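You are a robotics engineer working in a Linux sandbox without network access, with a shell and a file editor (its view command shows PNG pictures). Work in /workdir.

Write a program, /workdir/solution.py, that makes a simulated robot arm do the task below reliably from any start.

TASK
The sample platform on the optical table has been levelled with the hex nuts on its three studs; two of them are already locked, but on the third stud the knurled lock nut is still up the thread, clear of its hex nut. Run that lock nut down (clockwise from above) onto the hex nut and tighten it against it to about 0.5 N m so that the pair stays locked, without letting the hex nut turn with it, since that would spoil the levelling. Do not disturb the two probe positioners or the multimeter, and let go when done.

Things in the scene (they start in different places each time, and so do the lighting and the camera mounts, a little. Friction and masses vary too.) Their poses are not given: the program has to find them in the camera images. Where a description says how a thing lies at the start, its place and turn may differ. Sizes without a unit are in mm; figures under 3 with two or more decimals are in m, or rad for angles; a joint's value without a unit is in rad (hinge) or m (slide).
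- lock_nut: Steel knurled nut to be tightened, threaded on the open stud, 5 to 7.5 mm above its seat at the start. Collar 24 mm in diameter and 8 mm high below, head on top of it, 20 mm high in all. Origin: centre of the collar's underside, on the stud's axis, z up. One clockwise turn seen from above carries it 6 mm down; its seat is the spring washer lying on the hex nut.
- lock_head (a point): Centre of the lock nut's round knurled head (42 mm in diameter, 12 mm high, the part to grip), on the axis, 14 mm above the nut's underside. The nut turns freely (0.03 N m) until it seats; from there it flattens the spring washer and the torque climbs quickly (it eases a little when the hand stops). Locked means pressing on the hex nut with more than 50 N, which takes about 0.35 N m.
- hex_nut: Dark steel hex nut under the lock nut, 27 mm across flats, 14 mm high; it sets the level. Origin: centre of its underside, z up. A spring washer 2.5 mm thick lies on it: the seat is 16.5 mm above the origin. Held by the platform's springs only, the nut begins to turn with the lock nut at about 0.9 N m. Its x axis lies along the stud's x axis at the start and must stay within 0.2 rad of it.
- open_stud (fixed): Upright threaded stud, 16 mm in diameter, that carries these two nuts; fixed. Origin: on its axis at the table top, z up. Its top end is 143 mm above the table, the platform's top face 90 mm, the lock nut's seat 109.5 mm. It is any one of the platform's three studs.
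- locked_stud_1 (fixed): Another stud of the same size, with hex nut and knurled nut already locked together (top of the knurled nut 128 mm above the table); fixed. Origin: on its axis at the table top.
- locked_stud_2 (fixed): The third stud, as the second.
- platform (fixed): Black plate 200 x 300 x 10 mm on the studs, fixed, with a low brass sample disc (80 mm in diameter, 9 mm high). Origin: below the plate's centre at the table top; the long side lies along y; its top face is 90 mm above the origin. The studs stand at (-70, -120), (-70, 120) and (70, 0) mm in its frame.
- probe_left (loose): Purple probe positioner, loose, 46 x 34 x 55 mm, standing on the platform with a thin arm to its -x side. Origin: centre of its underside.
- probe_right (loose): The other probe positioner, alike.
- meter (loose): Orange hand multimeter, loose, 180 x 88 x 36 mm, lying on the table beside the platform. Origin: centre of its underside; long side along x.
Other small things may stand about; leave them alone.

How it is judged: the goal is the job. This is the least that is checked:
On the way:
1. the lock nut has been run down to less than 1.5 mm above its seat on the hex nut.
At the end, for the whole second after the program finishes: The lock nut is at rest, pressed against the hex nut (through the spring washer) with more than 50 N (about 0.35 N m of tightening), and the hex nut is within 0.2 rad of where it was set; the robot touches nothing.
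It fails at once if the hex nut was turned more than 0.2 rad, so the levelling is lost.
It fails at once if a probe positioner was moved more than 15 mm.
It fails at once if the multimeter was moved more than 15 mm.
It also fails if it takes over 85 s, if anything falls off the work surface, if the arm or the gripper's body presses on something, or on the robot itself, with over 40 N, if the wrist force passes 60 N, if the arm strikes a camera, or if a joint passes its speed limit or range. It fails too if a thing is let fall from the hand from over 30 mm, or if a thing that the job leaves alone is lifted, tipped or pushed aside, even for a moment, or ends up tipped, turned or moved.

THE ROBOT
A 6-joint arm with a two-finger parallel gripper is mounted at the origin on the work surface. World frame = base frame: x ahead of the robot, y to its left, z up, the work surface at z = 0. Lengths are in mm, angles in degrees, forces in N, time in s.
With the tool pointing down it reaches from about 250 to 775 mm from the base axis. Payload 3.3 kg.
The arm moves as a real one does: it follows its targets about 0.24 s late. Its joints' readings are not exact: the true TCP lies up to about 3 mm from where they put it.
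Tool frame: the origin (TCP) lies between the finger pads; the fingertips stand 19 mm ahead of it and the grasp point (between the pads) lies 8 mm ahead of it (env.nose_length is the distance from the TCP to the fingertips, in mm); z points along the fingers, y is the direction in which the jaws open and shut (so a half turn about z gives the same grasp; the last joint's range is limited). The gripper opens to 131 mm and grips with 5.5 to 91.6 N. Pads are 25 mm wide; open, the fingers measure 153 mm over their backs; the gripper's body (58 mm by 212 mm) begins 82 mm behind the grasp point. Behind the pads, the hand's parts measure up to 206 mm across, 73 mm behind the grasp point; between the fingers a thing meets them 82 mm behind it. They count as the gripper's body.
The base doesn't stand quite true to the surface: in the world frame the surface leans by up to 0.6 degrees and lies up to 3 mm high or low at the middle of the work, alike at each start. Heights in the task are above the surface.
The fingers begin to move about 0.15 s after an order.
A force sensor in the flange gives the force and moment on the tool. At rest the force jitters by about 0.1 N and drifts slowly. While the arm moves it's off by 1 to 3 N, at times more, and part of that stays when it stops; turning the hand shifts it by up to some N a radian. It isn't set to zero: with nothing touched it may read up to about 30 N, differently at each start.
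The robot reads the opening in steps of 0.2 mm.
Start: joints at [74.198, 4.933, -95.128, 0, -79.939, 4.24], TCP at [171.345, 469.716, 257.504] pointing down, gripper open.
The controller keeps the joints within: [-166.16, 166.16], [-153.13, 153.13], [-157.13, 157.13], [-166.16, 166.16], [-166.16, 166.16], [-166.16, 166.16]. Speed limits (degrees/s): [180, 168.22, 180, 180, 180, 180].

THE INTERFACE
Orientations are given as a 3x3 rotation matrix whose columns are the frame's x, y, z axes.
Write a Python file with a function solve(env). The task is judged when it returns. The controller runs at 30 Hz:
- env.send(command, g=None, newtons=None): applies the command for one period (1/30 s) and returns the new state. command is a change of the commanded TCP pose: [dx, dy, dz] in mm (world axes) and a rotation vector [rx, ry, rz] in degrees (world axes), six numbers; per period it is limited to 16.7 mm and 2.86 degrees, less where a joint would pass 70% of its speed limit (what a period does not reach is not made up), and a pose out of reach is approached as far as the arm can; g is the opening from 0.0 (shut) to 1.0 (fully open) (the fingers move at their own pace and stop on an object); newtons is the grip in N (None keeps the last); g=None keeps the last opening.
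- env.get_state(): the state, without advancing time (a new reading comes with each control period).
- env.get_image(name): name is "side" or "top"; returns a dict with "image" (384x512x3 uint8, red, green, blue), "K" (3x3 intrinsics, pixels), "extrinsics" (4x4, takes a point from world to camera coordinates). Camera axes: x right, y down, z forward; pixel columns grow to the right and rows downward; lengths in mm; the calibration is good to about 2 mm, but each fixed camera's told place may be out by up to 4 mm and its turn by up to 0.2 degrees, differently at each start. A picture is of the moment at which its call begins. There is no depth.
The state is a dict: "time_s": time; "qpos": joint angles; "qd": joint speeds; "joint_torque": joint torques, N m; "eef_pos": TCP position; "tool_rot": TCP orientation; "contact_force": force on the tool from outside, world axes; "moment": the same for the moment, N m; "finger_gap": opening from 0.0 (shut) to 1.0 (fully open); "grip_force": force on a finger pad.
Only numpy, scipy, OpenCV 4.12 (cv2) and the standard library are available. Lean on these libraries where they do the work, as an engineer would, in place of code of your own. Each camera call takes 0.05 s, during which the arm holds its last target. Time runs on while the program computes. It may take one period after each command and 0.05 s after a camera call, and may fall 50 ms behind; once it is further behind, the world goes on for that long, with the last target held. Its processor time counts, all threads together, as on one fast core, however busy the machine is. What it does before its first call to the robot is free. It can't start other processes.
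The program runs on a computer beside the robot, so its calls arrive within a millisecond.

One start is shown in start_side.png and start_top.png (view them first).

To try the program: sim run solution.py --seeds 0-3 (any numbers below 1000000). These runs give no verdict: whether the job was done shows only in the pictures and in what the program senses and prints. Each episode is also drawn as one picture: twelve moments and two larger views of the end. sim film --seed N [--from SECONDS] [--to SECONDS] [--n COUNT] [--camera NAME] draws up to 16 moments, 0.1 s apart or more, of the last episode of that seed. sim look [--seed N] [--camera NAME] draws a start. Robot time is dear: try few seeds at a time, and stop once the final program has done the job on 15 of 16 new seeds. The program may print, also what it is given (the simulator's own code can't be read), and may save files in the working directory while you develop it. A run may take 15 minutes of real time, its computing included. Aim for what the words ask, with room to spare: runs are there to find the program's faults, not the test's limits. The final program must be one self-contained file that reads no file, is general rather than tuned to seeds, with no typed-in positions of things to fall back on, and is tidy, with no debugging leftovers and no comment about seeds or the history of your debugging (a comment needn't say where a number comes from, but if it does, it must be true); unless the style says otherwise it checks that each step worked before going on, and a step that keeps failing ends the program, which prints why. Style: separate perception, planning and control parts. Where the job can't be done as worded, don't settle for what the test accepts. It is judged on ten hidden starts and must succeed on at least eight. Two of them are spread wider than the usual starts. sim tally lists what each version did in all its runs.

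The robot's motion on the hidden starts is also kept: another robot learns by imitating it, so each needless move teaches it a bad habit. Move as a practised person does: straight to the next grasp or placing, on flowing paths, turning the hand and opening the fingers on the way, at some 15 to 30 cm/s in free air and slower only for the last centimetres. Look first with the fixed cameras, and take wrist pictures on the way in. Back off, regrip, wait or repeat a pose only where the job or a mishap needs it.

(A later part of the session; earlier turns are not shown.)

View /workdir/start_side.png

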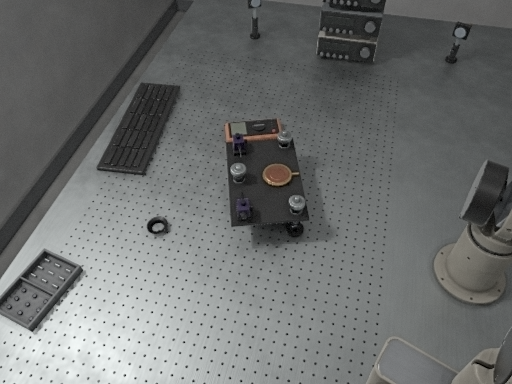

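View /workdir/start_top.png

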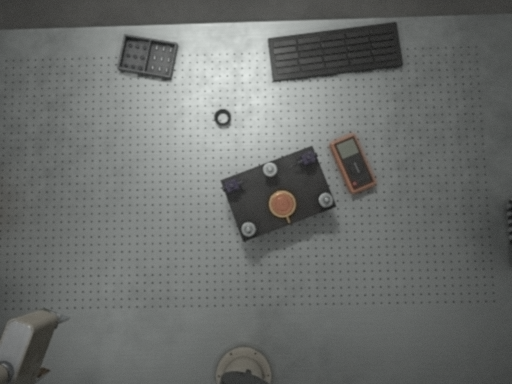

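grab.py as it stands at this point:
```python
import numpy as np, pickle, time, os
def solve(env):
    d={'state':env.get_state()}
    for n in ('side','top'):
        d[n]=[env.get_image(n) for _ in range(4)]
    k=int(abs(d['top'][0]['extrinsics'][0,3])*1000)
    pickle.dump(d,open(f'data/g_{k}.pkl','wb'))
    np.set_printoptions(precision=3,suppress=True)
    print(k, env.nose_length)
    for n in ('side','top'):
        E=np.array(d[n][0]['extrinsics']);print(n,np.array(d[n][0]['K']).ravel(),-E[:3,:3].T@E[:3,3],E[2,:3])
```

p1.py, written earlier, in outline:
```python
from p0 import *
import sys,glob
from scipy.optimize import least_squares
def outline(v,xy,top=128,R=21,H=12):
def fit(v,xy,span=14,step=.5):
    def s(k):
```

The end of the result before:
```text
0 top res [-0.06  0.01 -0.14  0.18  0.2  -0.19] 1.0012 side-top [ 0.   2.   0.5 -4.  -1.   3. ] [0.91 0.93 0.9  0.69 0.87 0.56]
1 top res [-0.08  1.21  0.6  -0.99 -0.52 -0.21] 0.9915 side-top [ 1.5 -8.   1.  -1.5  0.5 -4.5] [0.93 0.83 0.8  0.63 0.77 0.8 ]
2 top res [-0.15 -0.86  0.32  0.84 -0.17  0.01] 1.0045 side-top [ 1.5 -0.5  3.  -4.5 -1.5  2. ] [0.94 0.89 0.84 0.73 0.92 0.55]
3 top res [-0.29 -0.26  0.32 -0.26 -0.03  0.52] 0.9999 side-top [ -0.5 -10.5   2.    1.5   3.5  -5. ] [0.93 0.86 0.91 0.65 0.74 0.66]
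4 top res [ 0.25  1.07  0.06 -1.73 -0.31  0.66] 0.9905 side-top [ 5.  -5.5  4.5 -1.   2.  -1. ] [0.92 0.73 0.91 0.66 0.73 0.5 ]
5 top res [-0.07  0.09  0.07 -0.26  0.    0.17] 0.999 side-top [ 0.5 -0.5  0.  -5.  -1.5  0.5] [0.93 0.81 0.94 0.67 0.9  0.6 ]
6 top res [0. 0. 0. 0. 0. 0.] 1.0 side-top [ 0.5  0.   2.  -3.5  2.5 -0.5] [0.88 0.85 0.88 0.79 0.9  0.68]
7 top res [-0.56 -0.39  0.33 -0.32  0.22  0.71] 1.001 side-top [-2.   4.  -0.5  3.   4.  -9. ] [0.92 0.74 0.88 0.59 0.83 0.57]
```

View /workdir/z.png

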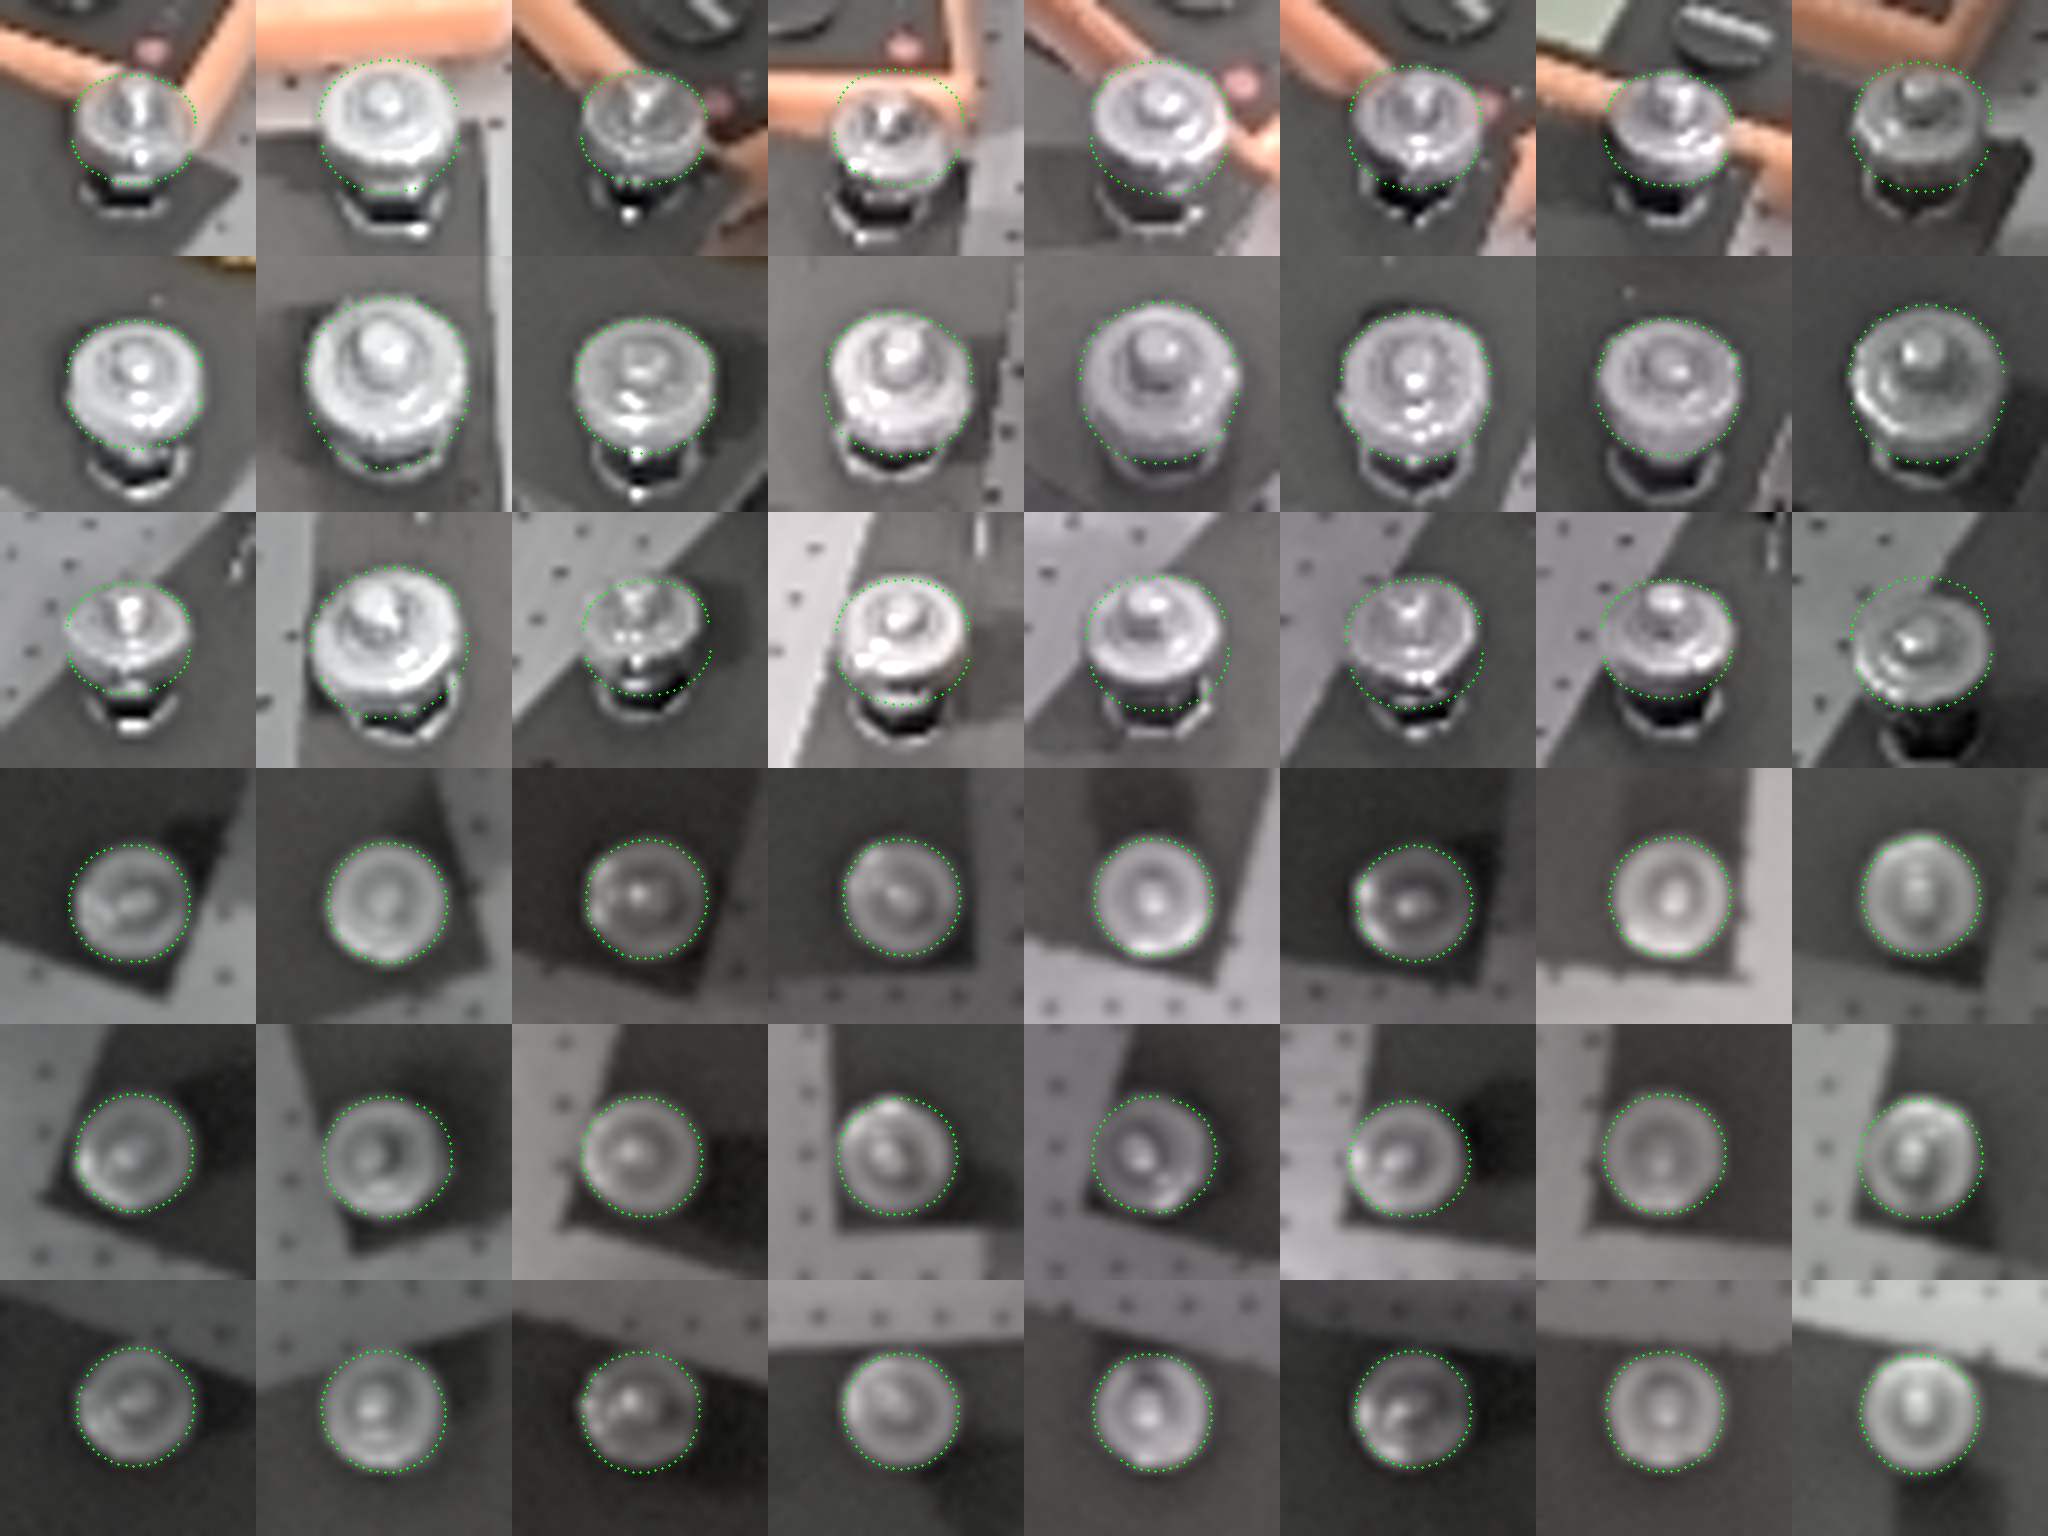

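```bash
cd /workdir; cat > grab.py <<'E'
import numpy as np, pickle
def solve(env):
    d={n:[env.get_image(n) for _ in range(2)] for n in ('side','top')}
    k=int(abs(d['top'][0]['extrinsics'][0,3])*1000)
    pickle.dump(d,open(f'data/g_{k}.pkl','wb'));print('KEY',k)
E
sim run grab.py --seeds 8-39 | awk '/^seed/{s=$2+0} /KEY/{print "mv data/g_"$2".pkl data/s"s".pkl"}' | sh; ls data | wc -l
cat > p2.py <<'E'
from p1 import *
def plate_edges(v,c,a):
    eye=-v.E[:3,:3].T@v.E[:3,3];Ls=[];Ns=[]
    for n,h,w in (((1,0),100,150),((-1,0),100,150),((0,1),150,100),((0,-1),150,100)):
        n=np.array(n,float);t=np.array([-n[1],n[0]])
        for s in np.arange(-w+10,w-9,5): Ls.append(n*h+t*s);Ns.append(n)
    L=np.array(Ls);N=np.array(Ns)@rot(a).T;P=L@rot(a).T+c
    z=np.where(((eye[:2]-P)*N).sum(1)>0,80,90)
    s=np.arange(-14,14.01,.25)
    pts=np.concatenate([P[:,None]+s[:,None]*N[:,None],np.broadcast_to(z[:,None,None],(len(P),len(s),1))],-1)
    g=v.sample(v.gray,pts);k=8
    d=(g[:,2*k:]-g[:,:-2*k]);off=s[k:-k][d.argmax(1)];ok=d.max(1)>6
    J=np.hstack([N,N*L[:,:1]/100,N*L[:,1:]/100])
    r=least_squares(lambda x:np.r_[(J@x-off)[ok],x[2:]*1.],np.zeros(6),loss='soft_l1',f_scale=.5)
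    r=least_squares(lambda x:np.r_[(J@x-off)[ok],x[2:]*1.],r.x,loss='cauchy',f_scale=1)
    x=r.x
    return STUDS@rot(a).T+c+x[:2]+STUDS[:,:1]/100*x[2:4]+STUDS[:,1:]/100*x[4:],x,np.mean(abs(J@x-off)<1.5)
if __name__=='__main__':
  out=[]
  for i in range(40):
    d=pickle.load(open(f'data/s{i}.pkl','rb'));top=View(d['top'][:2]);side=View(d['side'][:2])
    s,x,y,a=coarse(top);P=STUDS@rot(a).T+[x,y]
    Pt=np.array([fit(top,p)[0] for p in P]);Q,a,sc=rigid(Pt);c=Q[0]-rot(a)@STUDS[0]
    St,xt,ft=plate_edges(top,c,a);Ss,xs,fs=plate_edges(side,c,a)
    print(i,round(s,2),c,round(np.degrees(a)),xt,round(ft,2),xs,round(fs,2),(Pt-St).ravel())
    out.append((St,Ss,Pt))
  pickle.dump(out,open('reg.pkl','wb'))
E
python3 p2.py
```

```text
40
0 1.43 [ 570.2  -141.58] -20 [ 0.7  -1.24 -0.64  0.04 -0.59 -0.01] 0.93 [ 0.    0.54 -1.39  0.9  -1.22 -0.65] 0.65 [-1.92  1.27 -0.57  1.46 -0.05  1.03]
1 1.09 [617.38 178.55] 18 [ 0.47 -0.16 -1.02 -1.17  0.65 -0.52] 0.86 [ 1.57 -4.29 -0.08 -1.6   0.68 -0.17] 0.82 [-0.48 -0.08 -1.36 -1.04 -0.28  0.77]
2 1.35 [611.34 -68.75] -16 [-0.08 -1.38 -0.51  0.41 -0.25 -0.31] 0.88 [ 4.01 -2.31 -2.26  0.31  0.1  -0.6 ] 0.55 [-0.92  0.46  0.21  2.89  0.59  1.08]
3 1.22 [494.38 -32.  ] 3 [-0.88 -0.88 -0.34 -0.08  0.14 -0.28] 0.91 [ 2.25 -1.65  0.1  -0.83  0.09  0.32] 0.7 [0.51 0.23 0.79 0.91 1.09 1.45]
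4 1.13 [555.95 106.59] -17 [ 0.88  0.51 -1.11  0.16 -0.26 -0.93] 0.91 [ 4.86 -2.41 -0.82 -0.02 -0.32 -0.02] 0.56 [-1.72 -0.44 -1.29 -1.01 -0.41  0.04]
5 1.28 [535.75  33.83] -9 [ 0.63 -0.99 -0.68  0.21 -0.12 -0.67] 0.87 [ 0.63 -2.45 -1.17 -0.12 -0.36 -0.8 ] 0.7 [-1.33  0.43 -0.89  1.68 -0.16  1.  ]
6 1.23 [547.5 -57. ] -5 [ 0.89 -0.4  -0.57  0.12 -0.21 -0.45] 0.92 [ 2.4  -0.11 -1.02 -0.1   0.04 -0.32] 0.65 [-1.54 -0.05 -1.04  1.03 -0.49  0.31]
7 1.14 [526.45  64.04] -11 [-1.07 -0.84 -0.67 -0.07  0.19 -0.71] 0.8 [-0.73  1.02 -2.07 -5.59  1.07  2.51] 0.48 [ 0.24 -0.26  0.74  1.    1.75  1.74]
8 1.48 [512.22  28.44] 12 [ 0.54  0.39 -0.74 -0.22  0.28 -0.36] 0.89 [-0.45 -6.08 -0.18 -0.42 -0.37  1.41] 0.78 [-0.9  -1.19 -1.35 -0.14  0.1   0.02]
9 1.45 [639.91 -52.54] 11 [ 0.63 -0.75 -0.76 -0.39  0.19 -0.36] 0.89 [-4.07  4.96 -1.12 -0.84 -0.07 -1.06] 0.82 [-0.45  0.02 -1.21  1.26 -0.76  0.7 ]
10 1.05 [ 528.92 -154.35] -14 [ 0.67 -1.04 -0.63 -0.08 -0.26 -0.19] 0.95 [ 7.61  0.5  -2.65 -4.01 -0.15  0.42] 0.49 [-1.23  0.99 -0.84  1.09 -0.39  1.  ]
11 1.49 [554.    43.32] -19 [ 0.38  0.47 -0.83 -0.1  -0.17 -0.73] 0.9 [ 7.42 -1.96 -0.17  1.79  0.08 -0.29] 0.62 [-1.63 -0.92 -0.77 -0.91  0.69  0.34]
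12 1.31 [612.88 177.55] -13 [ 0.18  0.96 -0.62  0.32  0.01 -0.93] 0.84 [ 1.77 -1.87 -0.48 -0.47 -0.46 -0.11] 0.63 [-0.37 -0.63 -0.32 -1.65 -0.28 -0.38]
13 1.13 [512.51 201.74] -10 [ 0.19 -2.7  -0.77  0.34 -0.41 -0.75] 0.91 [-5.87 -7.03 -1.28  0.41 -0.47 -0.82] 0.75 [-1.04  1.56 -0.36  4.75  0.3   2.02]
14 1.18 [572.05  31.48] 15 [-0.39  0.43 -0.62  0.14 -0.11 -0.52] 0.75 [ 3.39 -4.4  -0.27 -0.79 -0.21 -0.18] 0.74 [-0.1  -1.25  0.2   0.49  0.62 -0.43]
15 1.09 [522.08  18.72] -18 [-0.38  0.15 -0.29  0.06 -0.04 -0.33] 0.88 [-0.77  0.16 -0.94 -1.78  0.08 -0.26] 0.51 [ 0.08 -0.78  0.1   0.94  0.75 -0.58]
16 1.43 [647.63  20.65] -6 [-0.18  0.55 -0.93 -0.5   0.34 -0.38] 0.89 [-3.68 -1.02  7.34 -4.62  0.19  1.22] 0.52 [-0.52 -1.22 -0.9  -0.97  1.3   0.18]
17 1.05 [552.15 -46.83] -5 [ 0.09 -0.43 -0.46 -0.21 -0.25 -0.25] 0.86 [ 5.91 -1.98 -1.92 -7.47 -0.05  0.52] 0.62 [-1.09  0.26 -0.63  0.51  1.12  0.39]
18 1.42 [543.15  83.7 ] -17 [ 0.37 -0.13 -1.09  0.16  0.05 -0.97] 0.92 [-1.22 -2.47 -1.55  0.5   0.98  2.6 ] 0.56 [-1.49 -0.45 -1.15  0.23  0.78  0.72]
19 1.1 [593.72 148.05] -17 [ 0.31  0.64 -0.64 -0.08 -0.08 -0.8 ] 0.85 [-1.11  0.39 -0.66 -0.6  -0.36 -0.79] 0.52 [-0.51 -0.99 -0.61 -0.71 -0.25 -0.27]
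20 1.46 [547.16 -68.46] 1 [ 0.94  0.16 -0.23 -0.31 -0.2  -0.34] 0.89 [ 4.11  1.51 -0.89  0.3  -0.33 -0.9 ] 0.73 [-1.42 -0.73 -1.13  0.12 -0.44 -0.09]
21 0.84 [537.03  85.02] -16 [-1.02 -0.77 -0.2  -0.28  0.31 -0.09] 0.83 [-7.35 -1.57 -3.59 -7.    0.92  0.4 ] 0.44 [ 0.3  -0.18  0.6   0.91  2.03  1.4 ]
22 1.44 [556.62 -66.  ] -19 [-0.68 -0.85 -0.52  0.12 -0.32 -0.41] 0.84 [ 2.22 -2.97 -0.75 -0.14 -0.39 -0.57] 0.57 [-0.06  0.07  1.17  1.32  0.56  1.26]
23 1.37 [599.76 -32.61] -16 [-0.81  0.51 -0.76  0.22 -0.27 -0.66] 0.86 [-3.67  0.81  3.59 -1.75 -0.78  0.55] 0.46 [-0.11 -0.76  0.69 -0.39  1.31 -0.22]
24 1.38 [600.33 -64.1 ] 1 [ 0.25 -0.57 -0.52 -1.27  0.75 -0.53] 0.91 [ 5.19 -6.92 -1.46 -1.27  0.46 -0.51] 0.67 [ 0.75 -1.16 -1.15  0.61 -0.72  1.36]
25 1.0 [619.82 -77.3 ] -5 [-1.33  0.19 -0.98  0.03 -0.42 -0.59] 0.8 [ 1.53 -0.51 -0.69 -1.28 -0.04 -0.12] 0.55 [ 0.49 -0.55  1.09  0.49  1.74 -0.5 ]
26 1.1 [611.94 -66.84] 8 [ 0.76 -0.05 -1.01 -0.13 -0.03 -0.62] 0.94 [ 7.87  1.62 -0.64 -0.13 -0.81  1.8 ] 0.69 [-1.65  0.1  -1.52 -0.04  0.18  0.01]
27 1.36 [565.59  49.25] -7 [-0.77  0.29 -0.76 -0.51  0.24 -0.7 ] 0.91 [-3.24  2.62 -1.22 -1.31  0.46 -0.44] 0.53 [ 0.56 -0.88  0.29 -0.9   0.94  0.56]
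28 1.32 [638.33  47.37] 19 [-0.96  0.59 -0.53  0.02 -0.12 -0.56] 0.76 [-1.31  2.19  0.39 -3.28 -0.19  0.5 ] 0.7 [ 1.01 -1.17  0.99  0.48  0.5  -1.07]
29 1.51 [ 515.57 -119.15] -18 [-0.39 -0.6  -0.75  0.23 -0.21 -0.68] 0.88 [-2.17  3.68 -1.9   0.1   0.5  -1.19] 0.61 [-0.25  0.35 -0.26  1.57  1.14  0.05]
30 1.42 [543.04 -24.3 ] 4 [ 0.23  1.38 -0.74 -0.26 -0.14 -0.66] 0.93 [ 8.36  0.91  0.34 -8.06 -0.31  3.51] 0.66 [-0.97 -2.26 -0.38 -1.04  0.15 -1.01]
31 1.38 [ 573.83 -215.6 ] -1 [ 0.87  0.66 -0.69  1.27 -0.49  0.21] 0.85 [-1.63 -1.34 -1.54  0.59 -1.06 -1.02] 0.73 [-2.2   0.74 -1.7   0.32  0.81 -2.15]
32 1.34 [591.41 -84.88] -7 [ 0.5  -1.09 -0.57 -0.08 -0.15 -0.32] 0.94 [-2.92 -2.79  4.37 -1.53 -0.44 -0.43] 0.51 [-0.75  0.41 -0.42  1.65 -0.72  1.16]
33 1.25 [528.01 -31.28] -10 [ 0.57 -0.5  -0.58 -0.21  0.39 -0.36] 0.93 [ 1.31  3.33 -1.73 -5.21  0.36  2.17] 0.59 [-0.76  0.4  -1.66  0.17  0.3   0.77]
34 1.02 [531.79 109.46] 6 [-0.15  0.14 -0.5  -0.03 -0.01 -0.52] 0.8 [ 0.06  5.89  0.13 -4.76  0.13  0.6 ] 0.63 [ 0.01 -1.1   0.25  0.61 -0.16  0.04]
35 0.96 [ 572.27 -101.77] 18 [ 1.19  0.18 -0.29 -0.33  0.08 -0.06] 0.91 [-2.28  2.06 -0.61 -1.2   0.49 -0.98] 0.77 [-1.28 -1.15 -1.94  0.24 -0.55  0.15]
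36 0.9 [640.03 -79.26] -4 [-2.27  0.25 -0.5   0.15 -0.31 -0.12] 0.79 [ 2.27  1.06 -1.53 -7.05 -0.42  1.01] 0.47 [ 0.52 -0.15  1.45 -0.18  4.49 -0.32]
37 1.25 [545.12   0.44] 8 [ 0.77 -0.97 -0.41 -0.14  0.05 -0.3 ] 0.91 [ 2.09 -2.   -0.12 -0.13 -0.17 -0.  ] 0.73 [-0.54  0.   -1.1   2.02 -0.94  0.8 ]
38 1.17 [ 535.32 -148.68] 5 [-0.34  1.01 -0.54 -0.1   0.09 -0.35] 0.87 [-2.93 -1.14  0.06 -5.21 -0.31  2.26] 0.68 [ 0.42 -1.93 -0.21  0.05  0.45 -1.22]
39 1.44 [557.81 -53.45] -8 [-0.33  0.25 -0.66 -0.48 -0.13 -0.52] 0.9 [ 1.89 -0.53 -0.66 -0.65 -0.3  -1.43] 0.57 [ 0.28 -0.9   0.18 -0.08  0.07 -0.12]
```

```bash
cd /workdir; cat > p3.py <<'E'
from p1 import *
def grid(span,step):
    g=np.arange(-span,span+.01,step);return np.stack(np.meshgrid(g,g,[0],indexing='ij'),-1).reshape(-1,1,3)
def contrast(v,img,p,m,D,w=.8):
    uv=v.project(p+D)
    def s(k):
        q=(uv+k*m).astype(np.float32);return cv2.remap(img,q[...,0],q[...,1],cv2.INTER_CUBIC)
    return s(-w)-s(w)
def disc(v,xy,span):
    y=(v.rgb[...,0]-v.rgb[...,2])/(v.gray+60)
    for sp,st in((span,2),(2,.25)):
        p,m=outline(v,xy,99,40,7);D=grid(sp,st);sc=contrast(v,y,p,m,D,1.2).mean(1);xy=xy+D[sc.argmax(),0,:2]
    return xy,sc.max()
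def ring(xy,z,R,a): return np.stack([xy[0]+R*np.cos(a),xy[1]+R*np.sin(a),z+0*a*R],-1)
def headscore(v,xy,D):
    L=np.log(v.rgb+10)
    p,m=outline(v,xy,127.5,20.5,10);d=contrast(v,L,p,m,D)
    b=d.mean(-1);c=d.std(-1);e=np.hypot(np.where(b>0,b,.5*b),2*c)
    return np.tanh(e/.3).mean(1)
if __name__=='__main__':
  out=[];tiles=[]
  for i in range(40):
    d=pickle.load(open(f'data/s{i}.pkl','rb'));top=View(d['top'][:2]);side=View(d['side'][:2])
    s,x,y,a=coarse(top);P=STUDS@rot(a).T+[x,y]
    Pt=np.array([fit(top,p)[0] for p in P]);Q,a,sc=rigid(Pt);c=Q[0]-rot(a)@STUDS[0]
    dt,s1=disc(top,c,50);ds,s2=disc(side,dt,20)
    S=Q+ds-dt;H=[];T=[]
    eye=-side.E[:3,:3].T@side.E[:3,3]
    for p in S:
        f=np.r_[p,120]-eye;f/=np.linalg.norm(f);r=np.cross(f,[0,0,1]);r/=np.linalg.norm(r);u=np.cross(r,f)
        hs=np.arange(-4,13,.25);D=np.array([[l*r+[0,0,h]] for h in hs for l in np.arange(-1.5,1.6,.5)])
        sc=headscore(side,p,D);H.append(D[sc.argmax(),0,2])
        g=np.linspace(-34,34,168);pts=np.r_[p,120]+g[None,:,None]*r-g[:,None,None]*u
        uv=side.project(pts).astype(np.float32);im=cv2.remap(side.rgb,uv[...,0],uv[...,1],cv2.INTER_CUBIC)
        im=np.clip(im[...,::-1]*1.2,0,255).astype(np.uint8).copy()
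        for q in ring(p,128,21,np.linspace(0,6.28,20)):
            k=np.unravel_index(np.linalg.norm(uv-side.project(q),axis=-1).argmin(),uv.shape[:2]);cv2.circle(im,(int(k[1]),int(k[0])),1,(0,255,0),-1)
        cv2.putText(im,f'{i} {H[-1]}',(2,14),0,.5,(0,255,255));T.append(im)
    tiles.append(np.hstack(T));Hs=np.sort(H)
    print(i,(dt-c)@rot(a),ds-dt,np.array([s1,s2]),np.array(H),np.argmax(H),Hs[2]-Hs[1])
    out.append((Q,S,H))
  pickle.dump(out,open('reg.pkl','wb'))
  cv2.imwrite('z.png',np.vstack([np.hstack(tiles[k:k+4]) for k in range(0,40,4)]))
E
python3 p3.py
```

View /workdir/z.png

```text
0 [-41.97  -0.74] [2.  3.5] [0.11 0.14] [-0.25  7.75 -2.  ] 1 8.0
1 [-41.74   0.45] [ 3.75 -1.5 ] [0.12 0.15] [10.    2.25  1.  ] 0 7.75
2 [-35.   -10.35] [ 8.   14.25] [0.11 0.13] [ 5.25 11.5  -1.75] 1 6.25
3 [-28.7    1.68] [-5.  1.] [0.12 0.15] [11.   -4.   12.75] 2 1.75
4 [-40.79  -2.47] [14.    1.75] [0.12 0.14] [12.75 -4.   -4.  ] 0 16.75
5 [-41.49   1.7 ] [ 2.   -1.25] [0.11 0.14] [-0.75  6.    2.75] 1 3.25
6 [-40.83  -0.81] [5.75 5.75] [0.11 0.15] [6.   4.75 5.25] 0 0.75
7 [-44.55  -2.6 ] [4.25 5.25] [0.12 0.12] [ 9.5   0.75 12.75] 2 3.25
8 [-41.44  -1.77] [0.75 2.25] [0.11 0.11] [ 5.   12.75  7.75] 1 5.0
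9 [-35.17   6.42] [-6.  1.] [0.11 0.13] [ 7.75 -4.   -3.  ] 0 10.75
10 [-41.41  -1.45] [10.5  5.5] [0.11 0.13] [ 5.5 12.   5. ] 1 6.5
11 [-41.66  -0.94] [15.75  1.5 ] [0.11 0.12] [-2.25 -4.   10.75] 2 13.0
12 [-28.57  -2.89] [-9.   -0.25] [0.12 0.14] [ 2.5 -0.5  5. ] 2 2.5
13 [-28.14  -1.58] [-16.75  -0.5 ] [0.12 0.13] [ 4.   11.75 11.75] 1 0.0
14 [-28.16  -3.04] [-6.75  1.75] [0.12 0.14] [-0.5   6.5   8.75] 2 2.25
15 [-28.71  -2.3 ] [-9.  9.] [0.11 0.14] [7.25 7.25 0.5 ] 0 0.0
16 [-42.64  -0.85] [ 6.  -3.5] [0.11 0.14] [ 4.25 -4.   -2.75] 0 7.0
17 [-42.69  -0.02] [ 9.   -1.75] [0.11 0.14] [-1.75  0.5  12.25] 2 11.75
18 [-42.    -2.62] [2.25 6.25] [0.12 0.13] [1.5  2.   9.75] 2 7.75
19 [-29.4   -3.99] [-10.     2.75] [0.11 0.14] [ 8.5 11.   3.5] 1 2.5
20 [-41.51  -0.09] [4.75 0.5 ] [0.12 0.13] [ 3.5  4.  -1.5] 1 0.5
21 [-29.26   0.34] [-18.75  -2.75] [0.12 0.14] [-1.75 -3.75  3.25] 2 5.0
22 [-29.39   4.63] [-10.25  -3.75] [0.12 0.13] [ 6.   -2.75  0.75] 0 5.25
23 [-28.65  -1.56] [0.25 4.  ] [0.13 0.15] [4.5 5.5 9. ] 2 3.5
24 [-34.44   6.09] [ 1.5  -9.25] [0.11 0.15] [11.   -3.75 -1.5 ] 0 12.5
25 [-28.24  -1.38] [-6.25  6.5 ] [0.11 0.13] [12.75 12.75 -1.5 ] 0 0.0
26 [-41.05  -0.82] [10.25  2.5 ] [0.11 0.16] [ 4.  4. 11.] 2 7.0
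27 [-28.09   1.16] [-4.75  3.5 ] [0.12 0.12] [10.    0.25  3.  ] 0 7.0
28 [-31.97  -5.5 ] [-8.75 10.5 ] [0.12 0.13] [-1.75 11.25 12.75] 2 1.5
29 [-33.73   6.52] [-8.75  2.25] [0.11 0.13] [-0.25  0.75 -2.  ] 1 1.0
30 [-33.95  -5.48] [ 5.75 12.25] [0.11 0.12] [-1.   12.5  11.25] 1 1.25
31 [-42.24  -1.09] [0.75 5.25] [0.12 0.14] [ 5.75  2.75 12.75] 2 7.0
32 [-41.77  -0.46] [9.25 1.  ] [0.12 0.12] [-2.75 -1.75 -4.  ] 1 1.0
33 [-27.22  -3.97] [-10.    8.5] [0.12 0.14] [ 8.25 11.5  10.5 ] 1 1.0
34 [-31.29  -5.69] [-8. 11.] [0.11 0.12] [ 8.    3.5  12.75] 2 4.75
35 [-40.48   0.  ] [3.  7.5] [0.11 0.15] [-4.    0.5   4.75] 2 4.25
36 [-29.32  -0.04] [0.25 0.75] [0.11 0.12] [ 2.25  2.   10.  ] 2 7.75
37 [-34.68   6.51] [ 3.   -4.75] [0.11 0.13] [ 6.25 -1.5  -4.  ] 0 7.75
38 [-27.78  -1.65] [-10.5   7.5] [0.11 0.13] [-1.75  6.   11.  ] 2 5.0
39 [-29.3   -5.28] [-2.   8.5] [0.12 0.13] [10.75 12.75  9.75] 1 2.0
```

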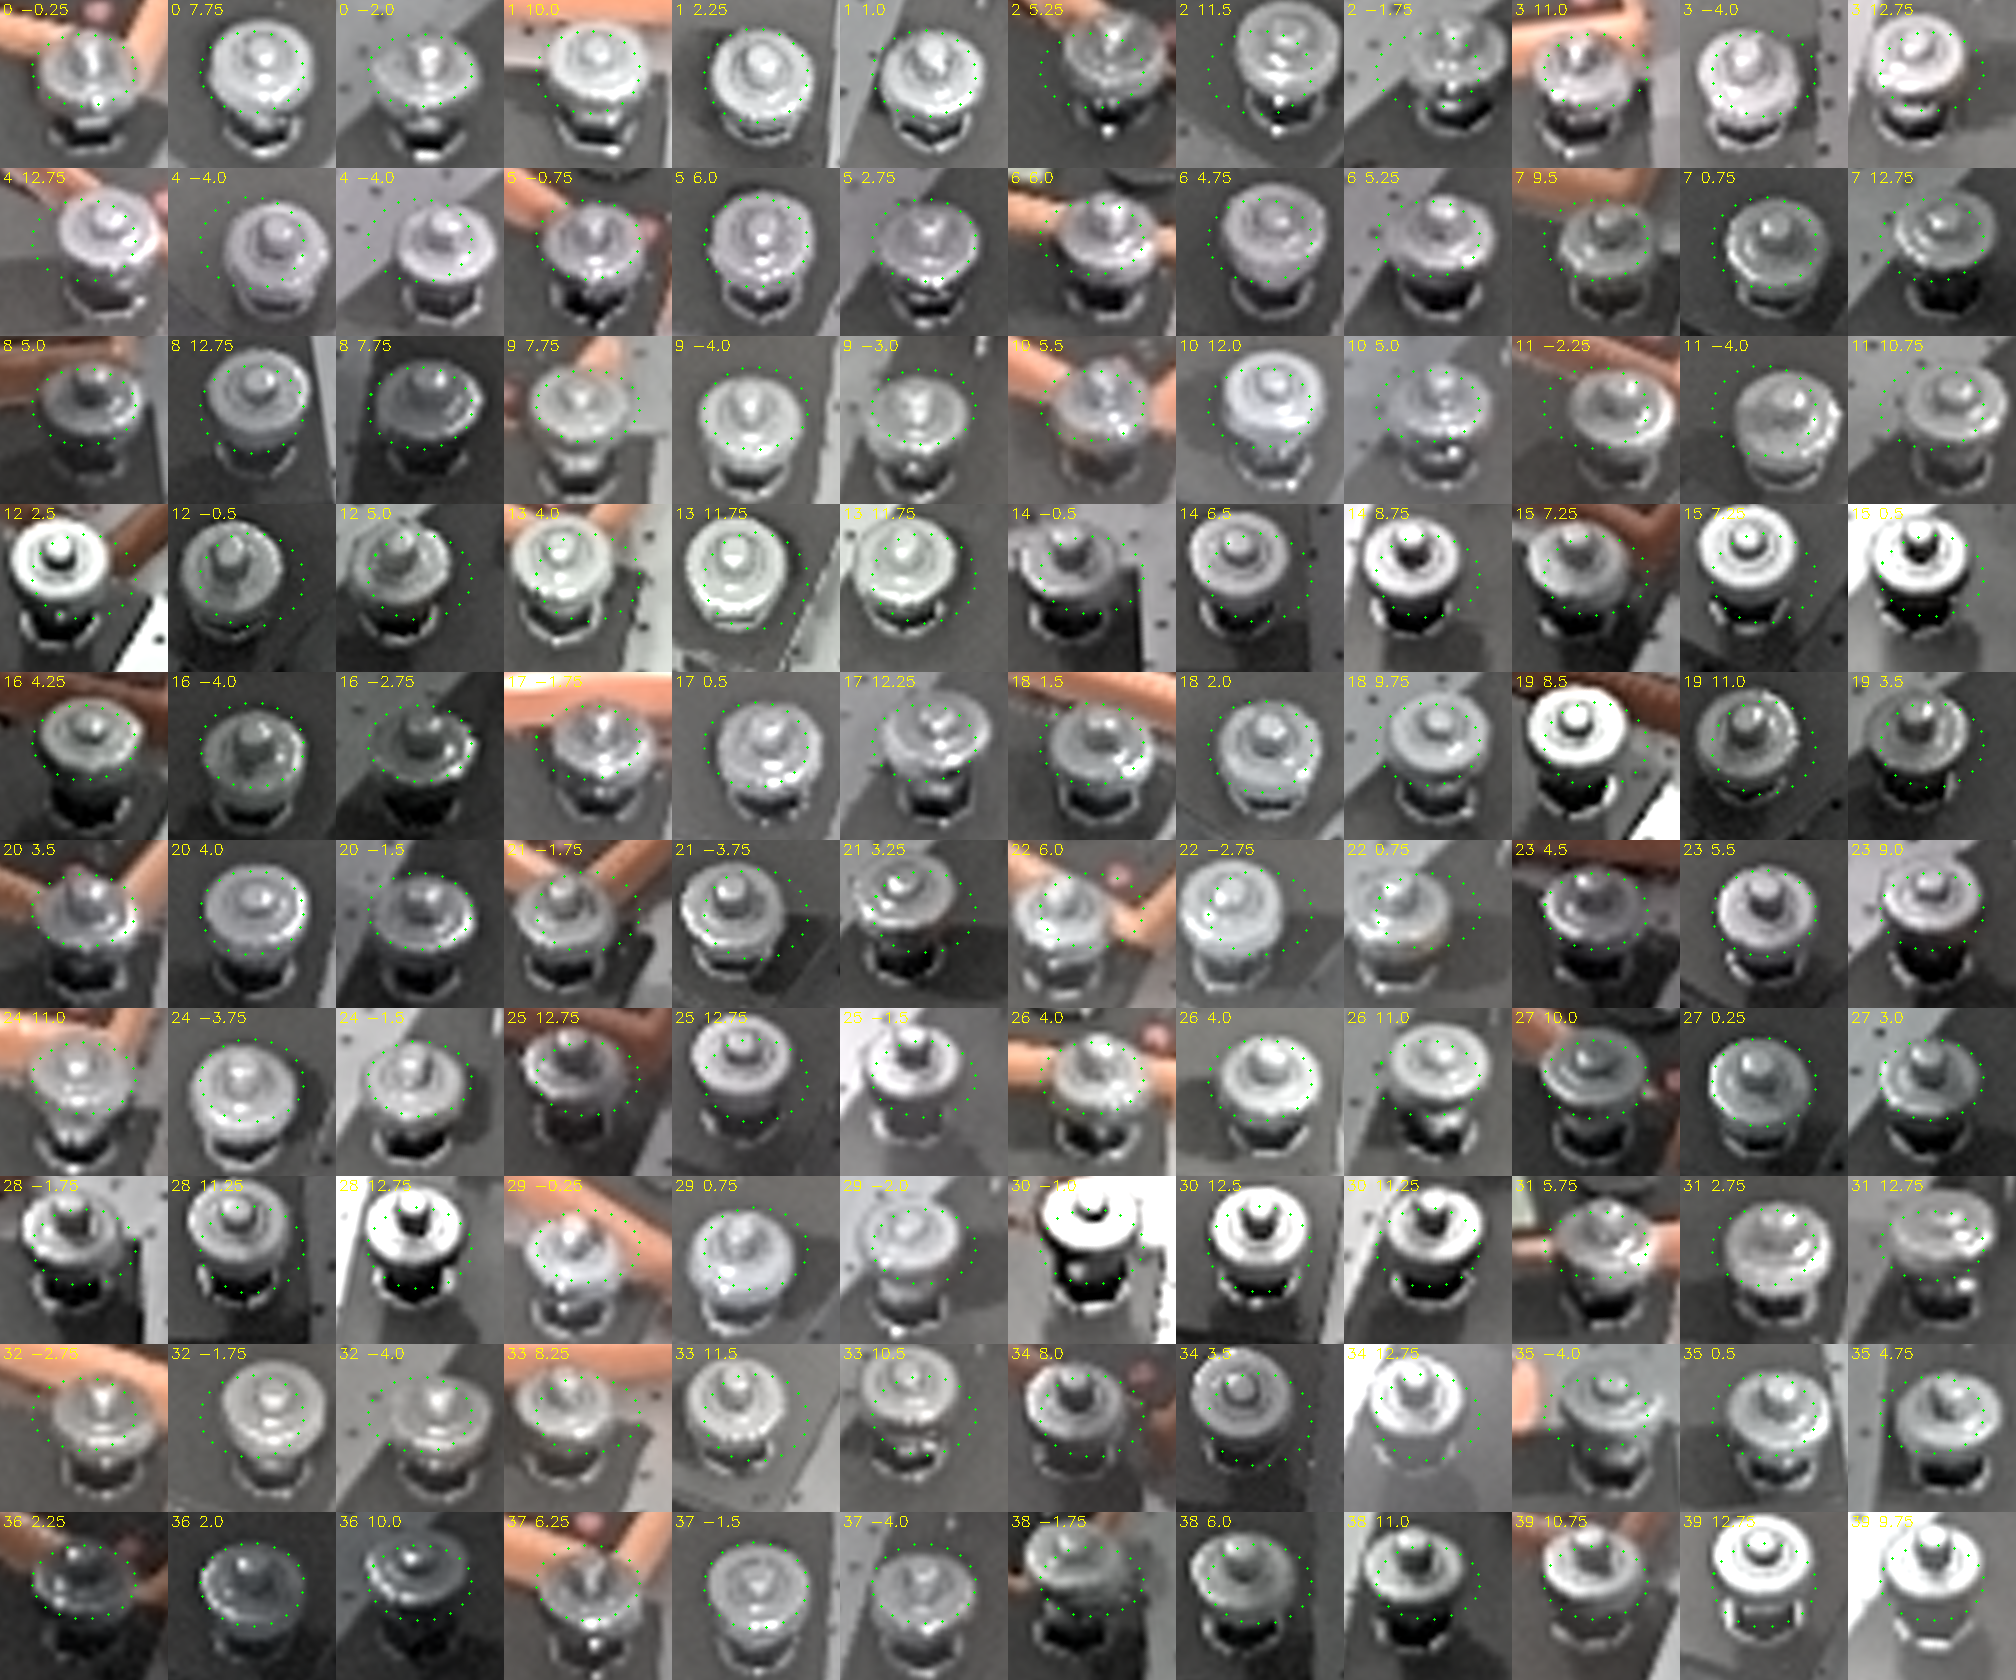

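```bash
cd /workdir; python3 - <<'E'
s=open('p3.py').read()
s=s.replace("y=(v.rgb[...,0]-v.rgb[...,2])/(v.gray+60)","y=np.log(v.rgb[...,0]+10)")
s=s.replace("p,m=outline(v,xy,99,40,7);D=grid(sp,st);sc=contrast(v,y,p,m,D,1.2).mean(1)","p,m=outline(v,xy,98,40,4);D=grid(sp,st);sc=np.tanh(contrast(v,y,p,m,D,1.2)/.6).mean(1)")
s=s.replace("outline(v,xy,127.5,20.5,10)","outline(v,xy,128,20.5,0)")
s=s.replace("return np.tanh(e/.3).mean(1)","""g=L.mean(2);p2,m2=outline(v,xy,128,14.5,0)
    gr=-contrast(v,g,p2,m2,D,.8)
    return np.tanh(e/.3).mean(1)+.5*np.tanh(gr/.15).mean(1)""")
open('p3.py','w').write(s)
E
python3 p3.py
```

View /workdir/z.png

```text
0 [-34.22  -0.87] [-0.75  0.  ] [0.89 0.89] [-2.25  4.   -3.  ] 1 6.25
1 [-34.39   0.38] [ 1.5 -5.5] [0.86 0.89] [ 4.25 -4.   -3.5 ] 0 7.75
2 [-34.75  -0.63] [ 2.5  -1.75] [0.88 0.89] [-2.75  3.   -1.75] 1 4.75
3 [-35.59  -0.42] [ 3.   -2.25] [0.86 0.85] [ 4.75 -4.    5.25] 2 0.5
4 [-34.15   0.59] [ 4.  -3.5] [0.85 0.88] [ 3.25 -3.5  -3.  ] 0 6.25
5 [-34.08  -0.44] [-0.75 -2.75] [0.87 0.91] [-3.25  2.75 -3.75] 1 6.0
6 [-33.86  -0.2 ] [ 0.25 -0.5 ] [0.79 0.88] [-2.5   4.   -1.75] 1 5.75
7 [-35.26  -0.58] [-0.25  1.75] [0.87 0.93] [-3.5  -3.5   5.75] 2 9.25
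8 [-34.42   0.12] [-1.25 -5.  ] [0.86 0.91] [-2.75  3.5  -2.75] 1 6.25
9 [-34.51  -0.59] [-4.    3.75] [0.83 0.83] [ 4.25 -4.   -3.75] 0 8.0
10 [-34.14  -0.64] [ 5.75 -0.25] [0.87 0.87] [-2.    5.25 -1.75] 1 7.0
11 [-34.79   0.6 ] [ 6.25 -2.5 ] [0.86 0.87] [-3.5  -4.    4.75] 2 8.25
12 [-34.85   1.07] [ 1.75 -4.  ] [0.9  0.96] [ 3.75 -4.   -2.75] 0 6.5
13 [-34.97  -1.74] [-5.5  -5.75] [0.82 0.91] [ 6.25 -3.5  -2.  ] 0 8.25
14 [-34.8    0.23] [ 3.75 -6.25] [0.87 0.96] [-3.25  3.   -2.  ] 1 5.0
15 [-35.02   0.11] [-0.25 -2.25] [0.82 0.93] [-3.25  3.75 -1.  ] 1 4.75
16 [-35.25   0.66] [ 4.25 -3.25] [0.87 0.97] [ 6.5 -4.  -3.5] 0 10.0
17 [-34.85  -0.53] [ 4.25 -6.75] [0.84 0.88] [-2.75 -4.    4.25] 2 7.0
18 [-34.79   0.31] [-0.75  2.  ] [0.88 0.92] [-4.   -2.25  5.  ] 2 7.25
19 [-34.62   0.92] [-1.25 -2.5 ] [0.84 0.95] [ 3.75 -3.   -2.75] 0 6.5
20 [-34.25   0.04] [2.75 0.  ] [0.86 0.92] [-2.75  5.25 -3.  ] 1 8.0
21 [-35.78  -0.52] [-7.75 -6.  ] [0.81 0.92] [-4. -4.  5.] 2 9.0
22 [-34.94  -0.74] [ 2.5 -3.5] [0.89 0.85] [-1.    2.25 -2.75] 1 3.25
23 [-35.2    0.49] [ 1.75 -1.75] [0.87 0.94] [-2.5 -4.   4.5] 2 7.0
24 [-34.75  -0.15] [ 4.25 -8.  ] [0.79 0.86] [ 4.5  -4.   -1.25] 0 5.75
25 [-35.65  -0.07] [ 2.5 -2.5] [0.85 0.93] [-2.75  3.25 -2.  ] 1 5.25
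26 [-34.4   -0.28] [ 8.  -3.5] [0.82 0.91] [-2.75 -3.5   6.  ] 2 8.75
27 [-35.32   0.55] [-2.75  1.25] [0.87 0.93] [ 4.75 -4.   -2.  ] 0 6.75
28 [-34.62   0.68] [-1.  -0.5] [0.84 0.94] [-2.25  3.   -1.75] 1 4.75
29 [-35.18  -0.27] [-2.25  2.  ] [0.85 0.83] [-3.25 -4.    5.75] 2 9.0
30 [-34.47   1.58] [ 8.75 -3.  ] [0.82 0.92] [ 3.75 -4.   -3.5 ] 0 7.25
31 [-34.5   -0.39] [-3. -2.] [0.87 0.89] [-1.5 -4.   6. ] 2 7.5
32 [-34.42  -0.8 ] [ 1.75 -4.25] [0.85 0.81] [-3.5   4.25 -2.75] 1 7.0
33 [-34.53   0.08] [ 0.5 -1.5] [0.87 0.86] [-4.  -4.   4.5] 2 8.5
34 [-34.43   0.18] [0.   3.25] [0.84 0.91] [-1.  6.  0.] 1 6.0
35 [-33.76  -0.34] [-3.25  0.25] [0.78 0.87] [ 4.75 -4.   -2.5 ] 0 7.25
36 [-36.32  -0.28] [ 3.25 -4.  ] [0.82 0.91] [-3.75 -4.    3.75] 2 7.5
37 [-34.4   -0.35] [ 1.75 -3.  ] [0.81 0.8 ] [-2.25  1.   -3.25] 1 3.25
38 [-34.85   0.52] [-3.   -2.25] [0.84 0.95] [ 5.5 -4.  -2. ] 0 7.5
39 [-34.83   0.02] [ 1.75 -4.5 ] [0.89 0.93] [-2.    2.75 -1.75] 1 4.5
```

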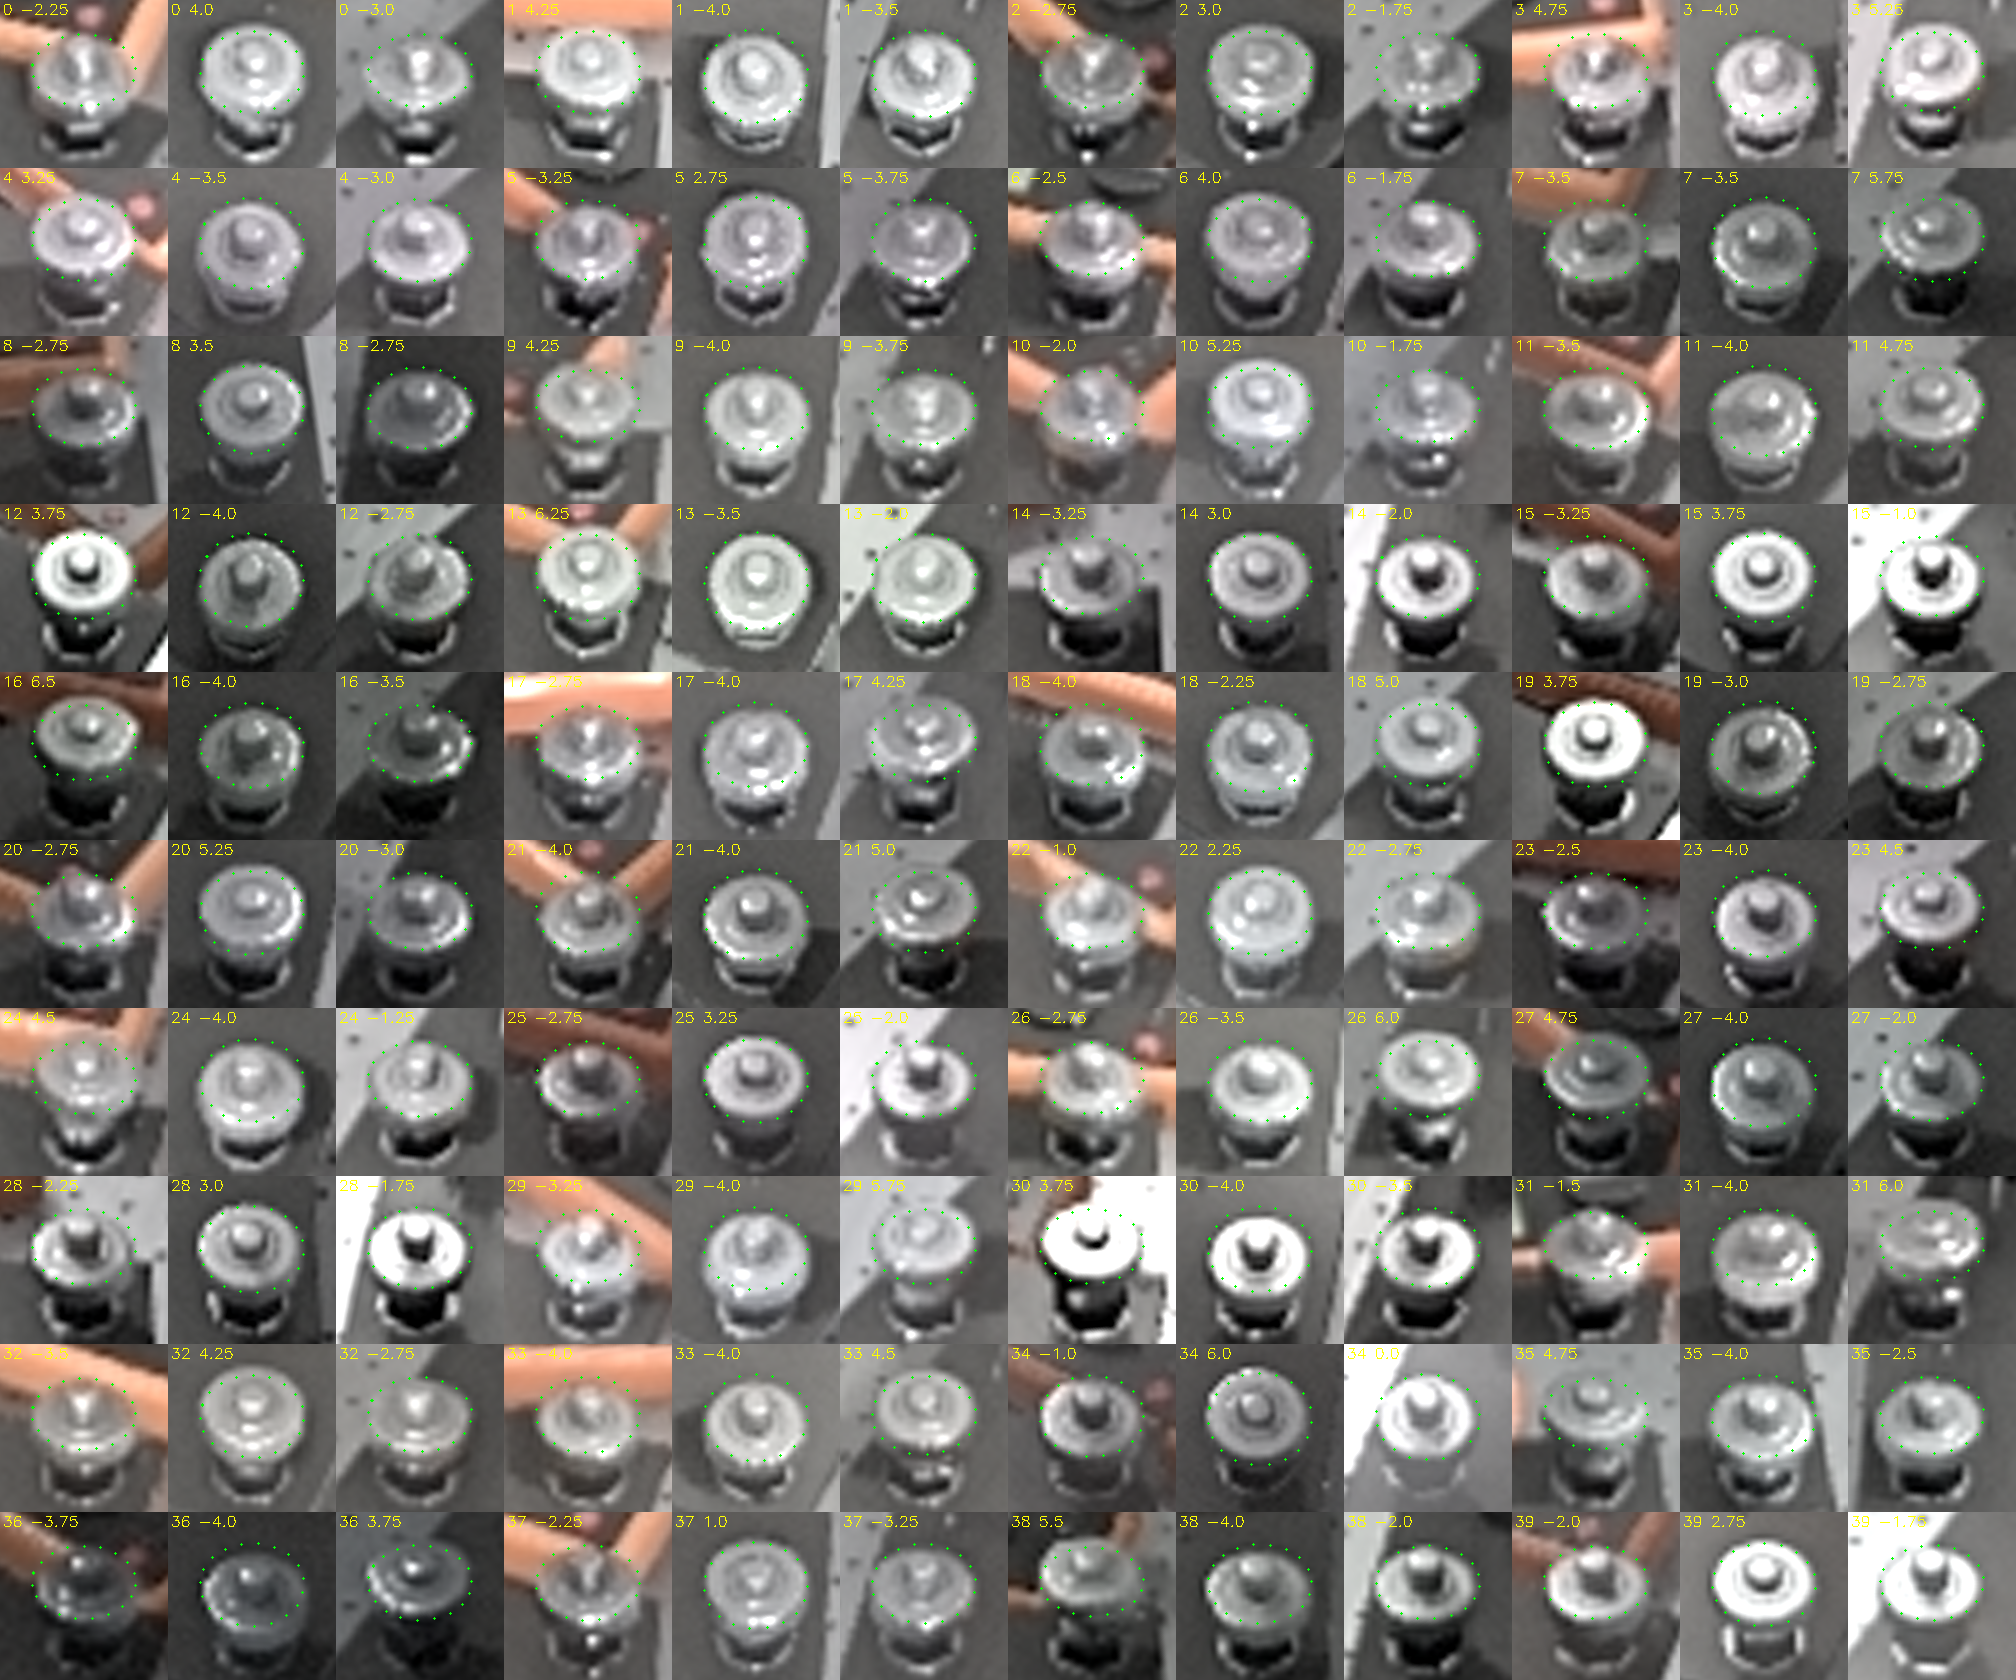

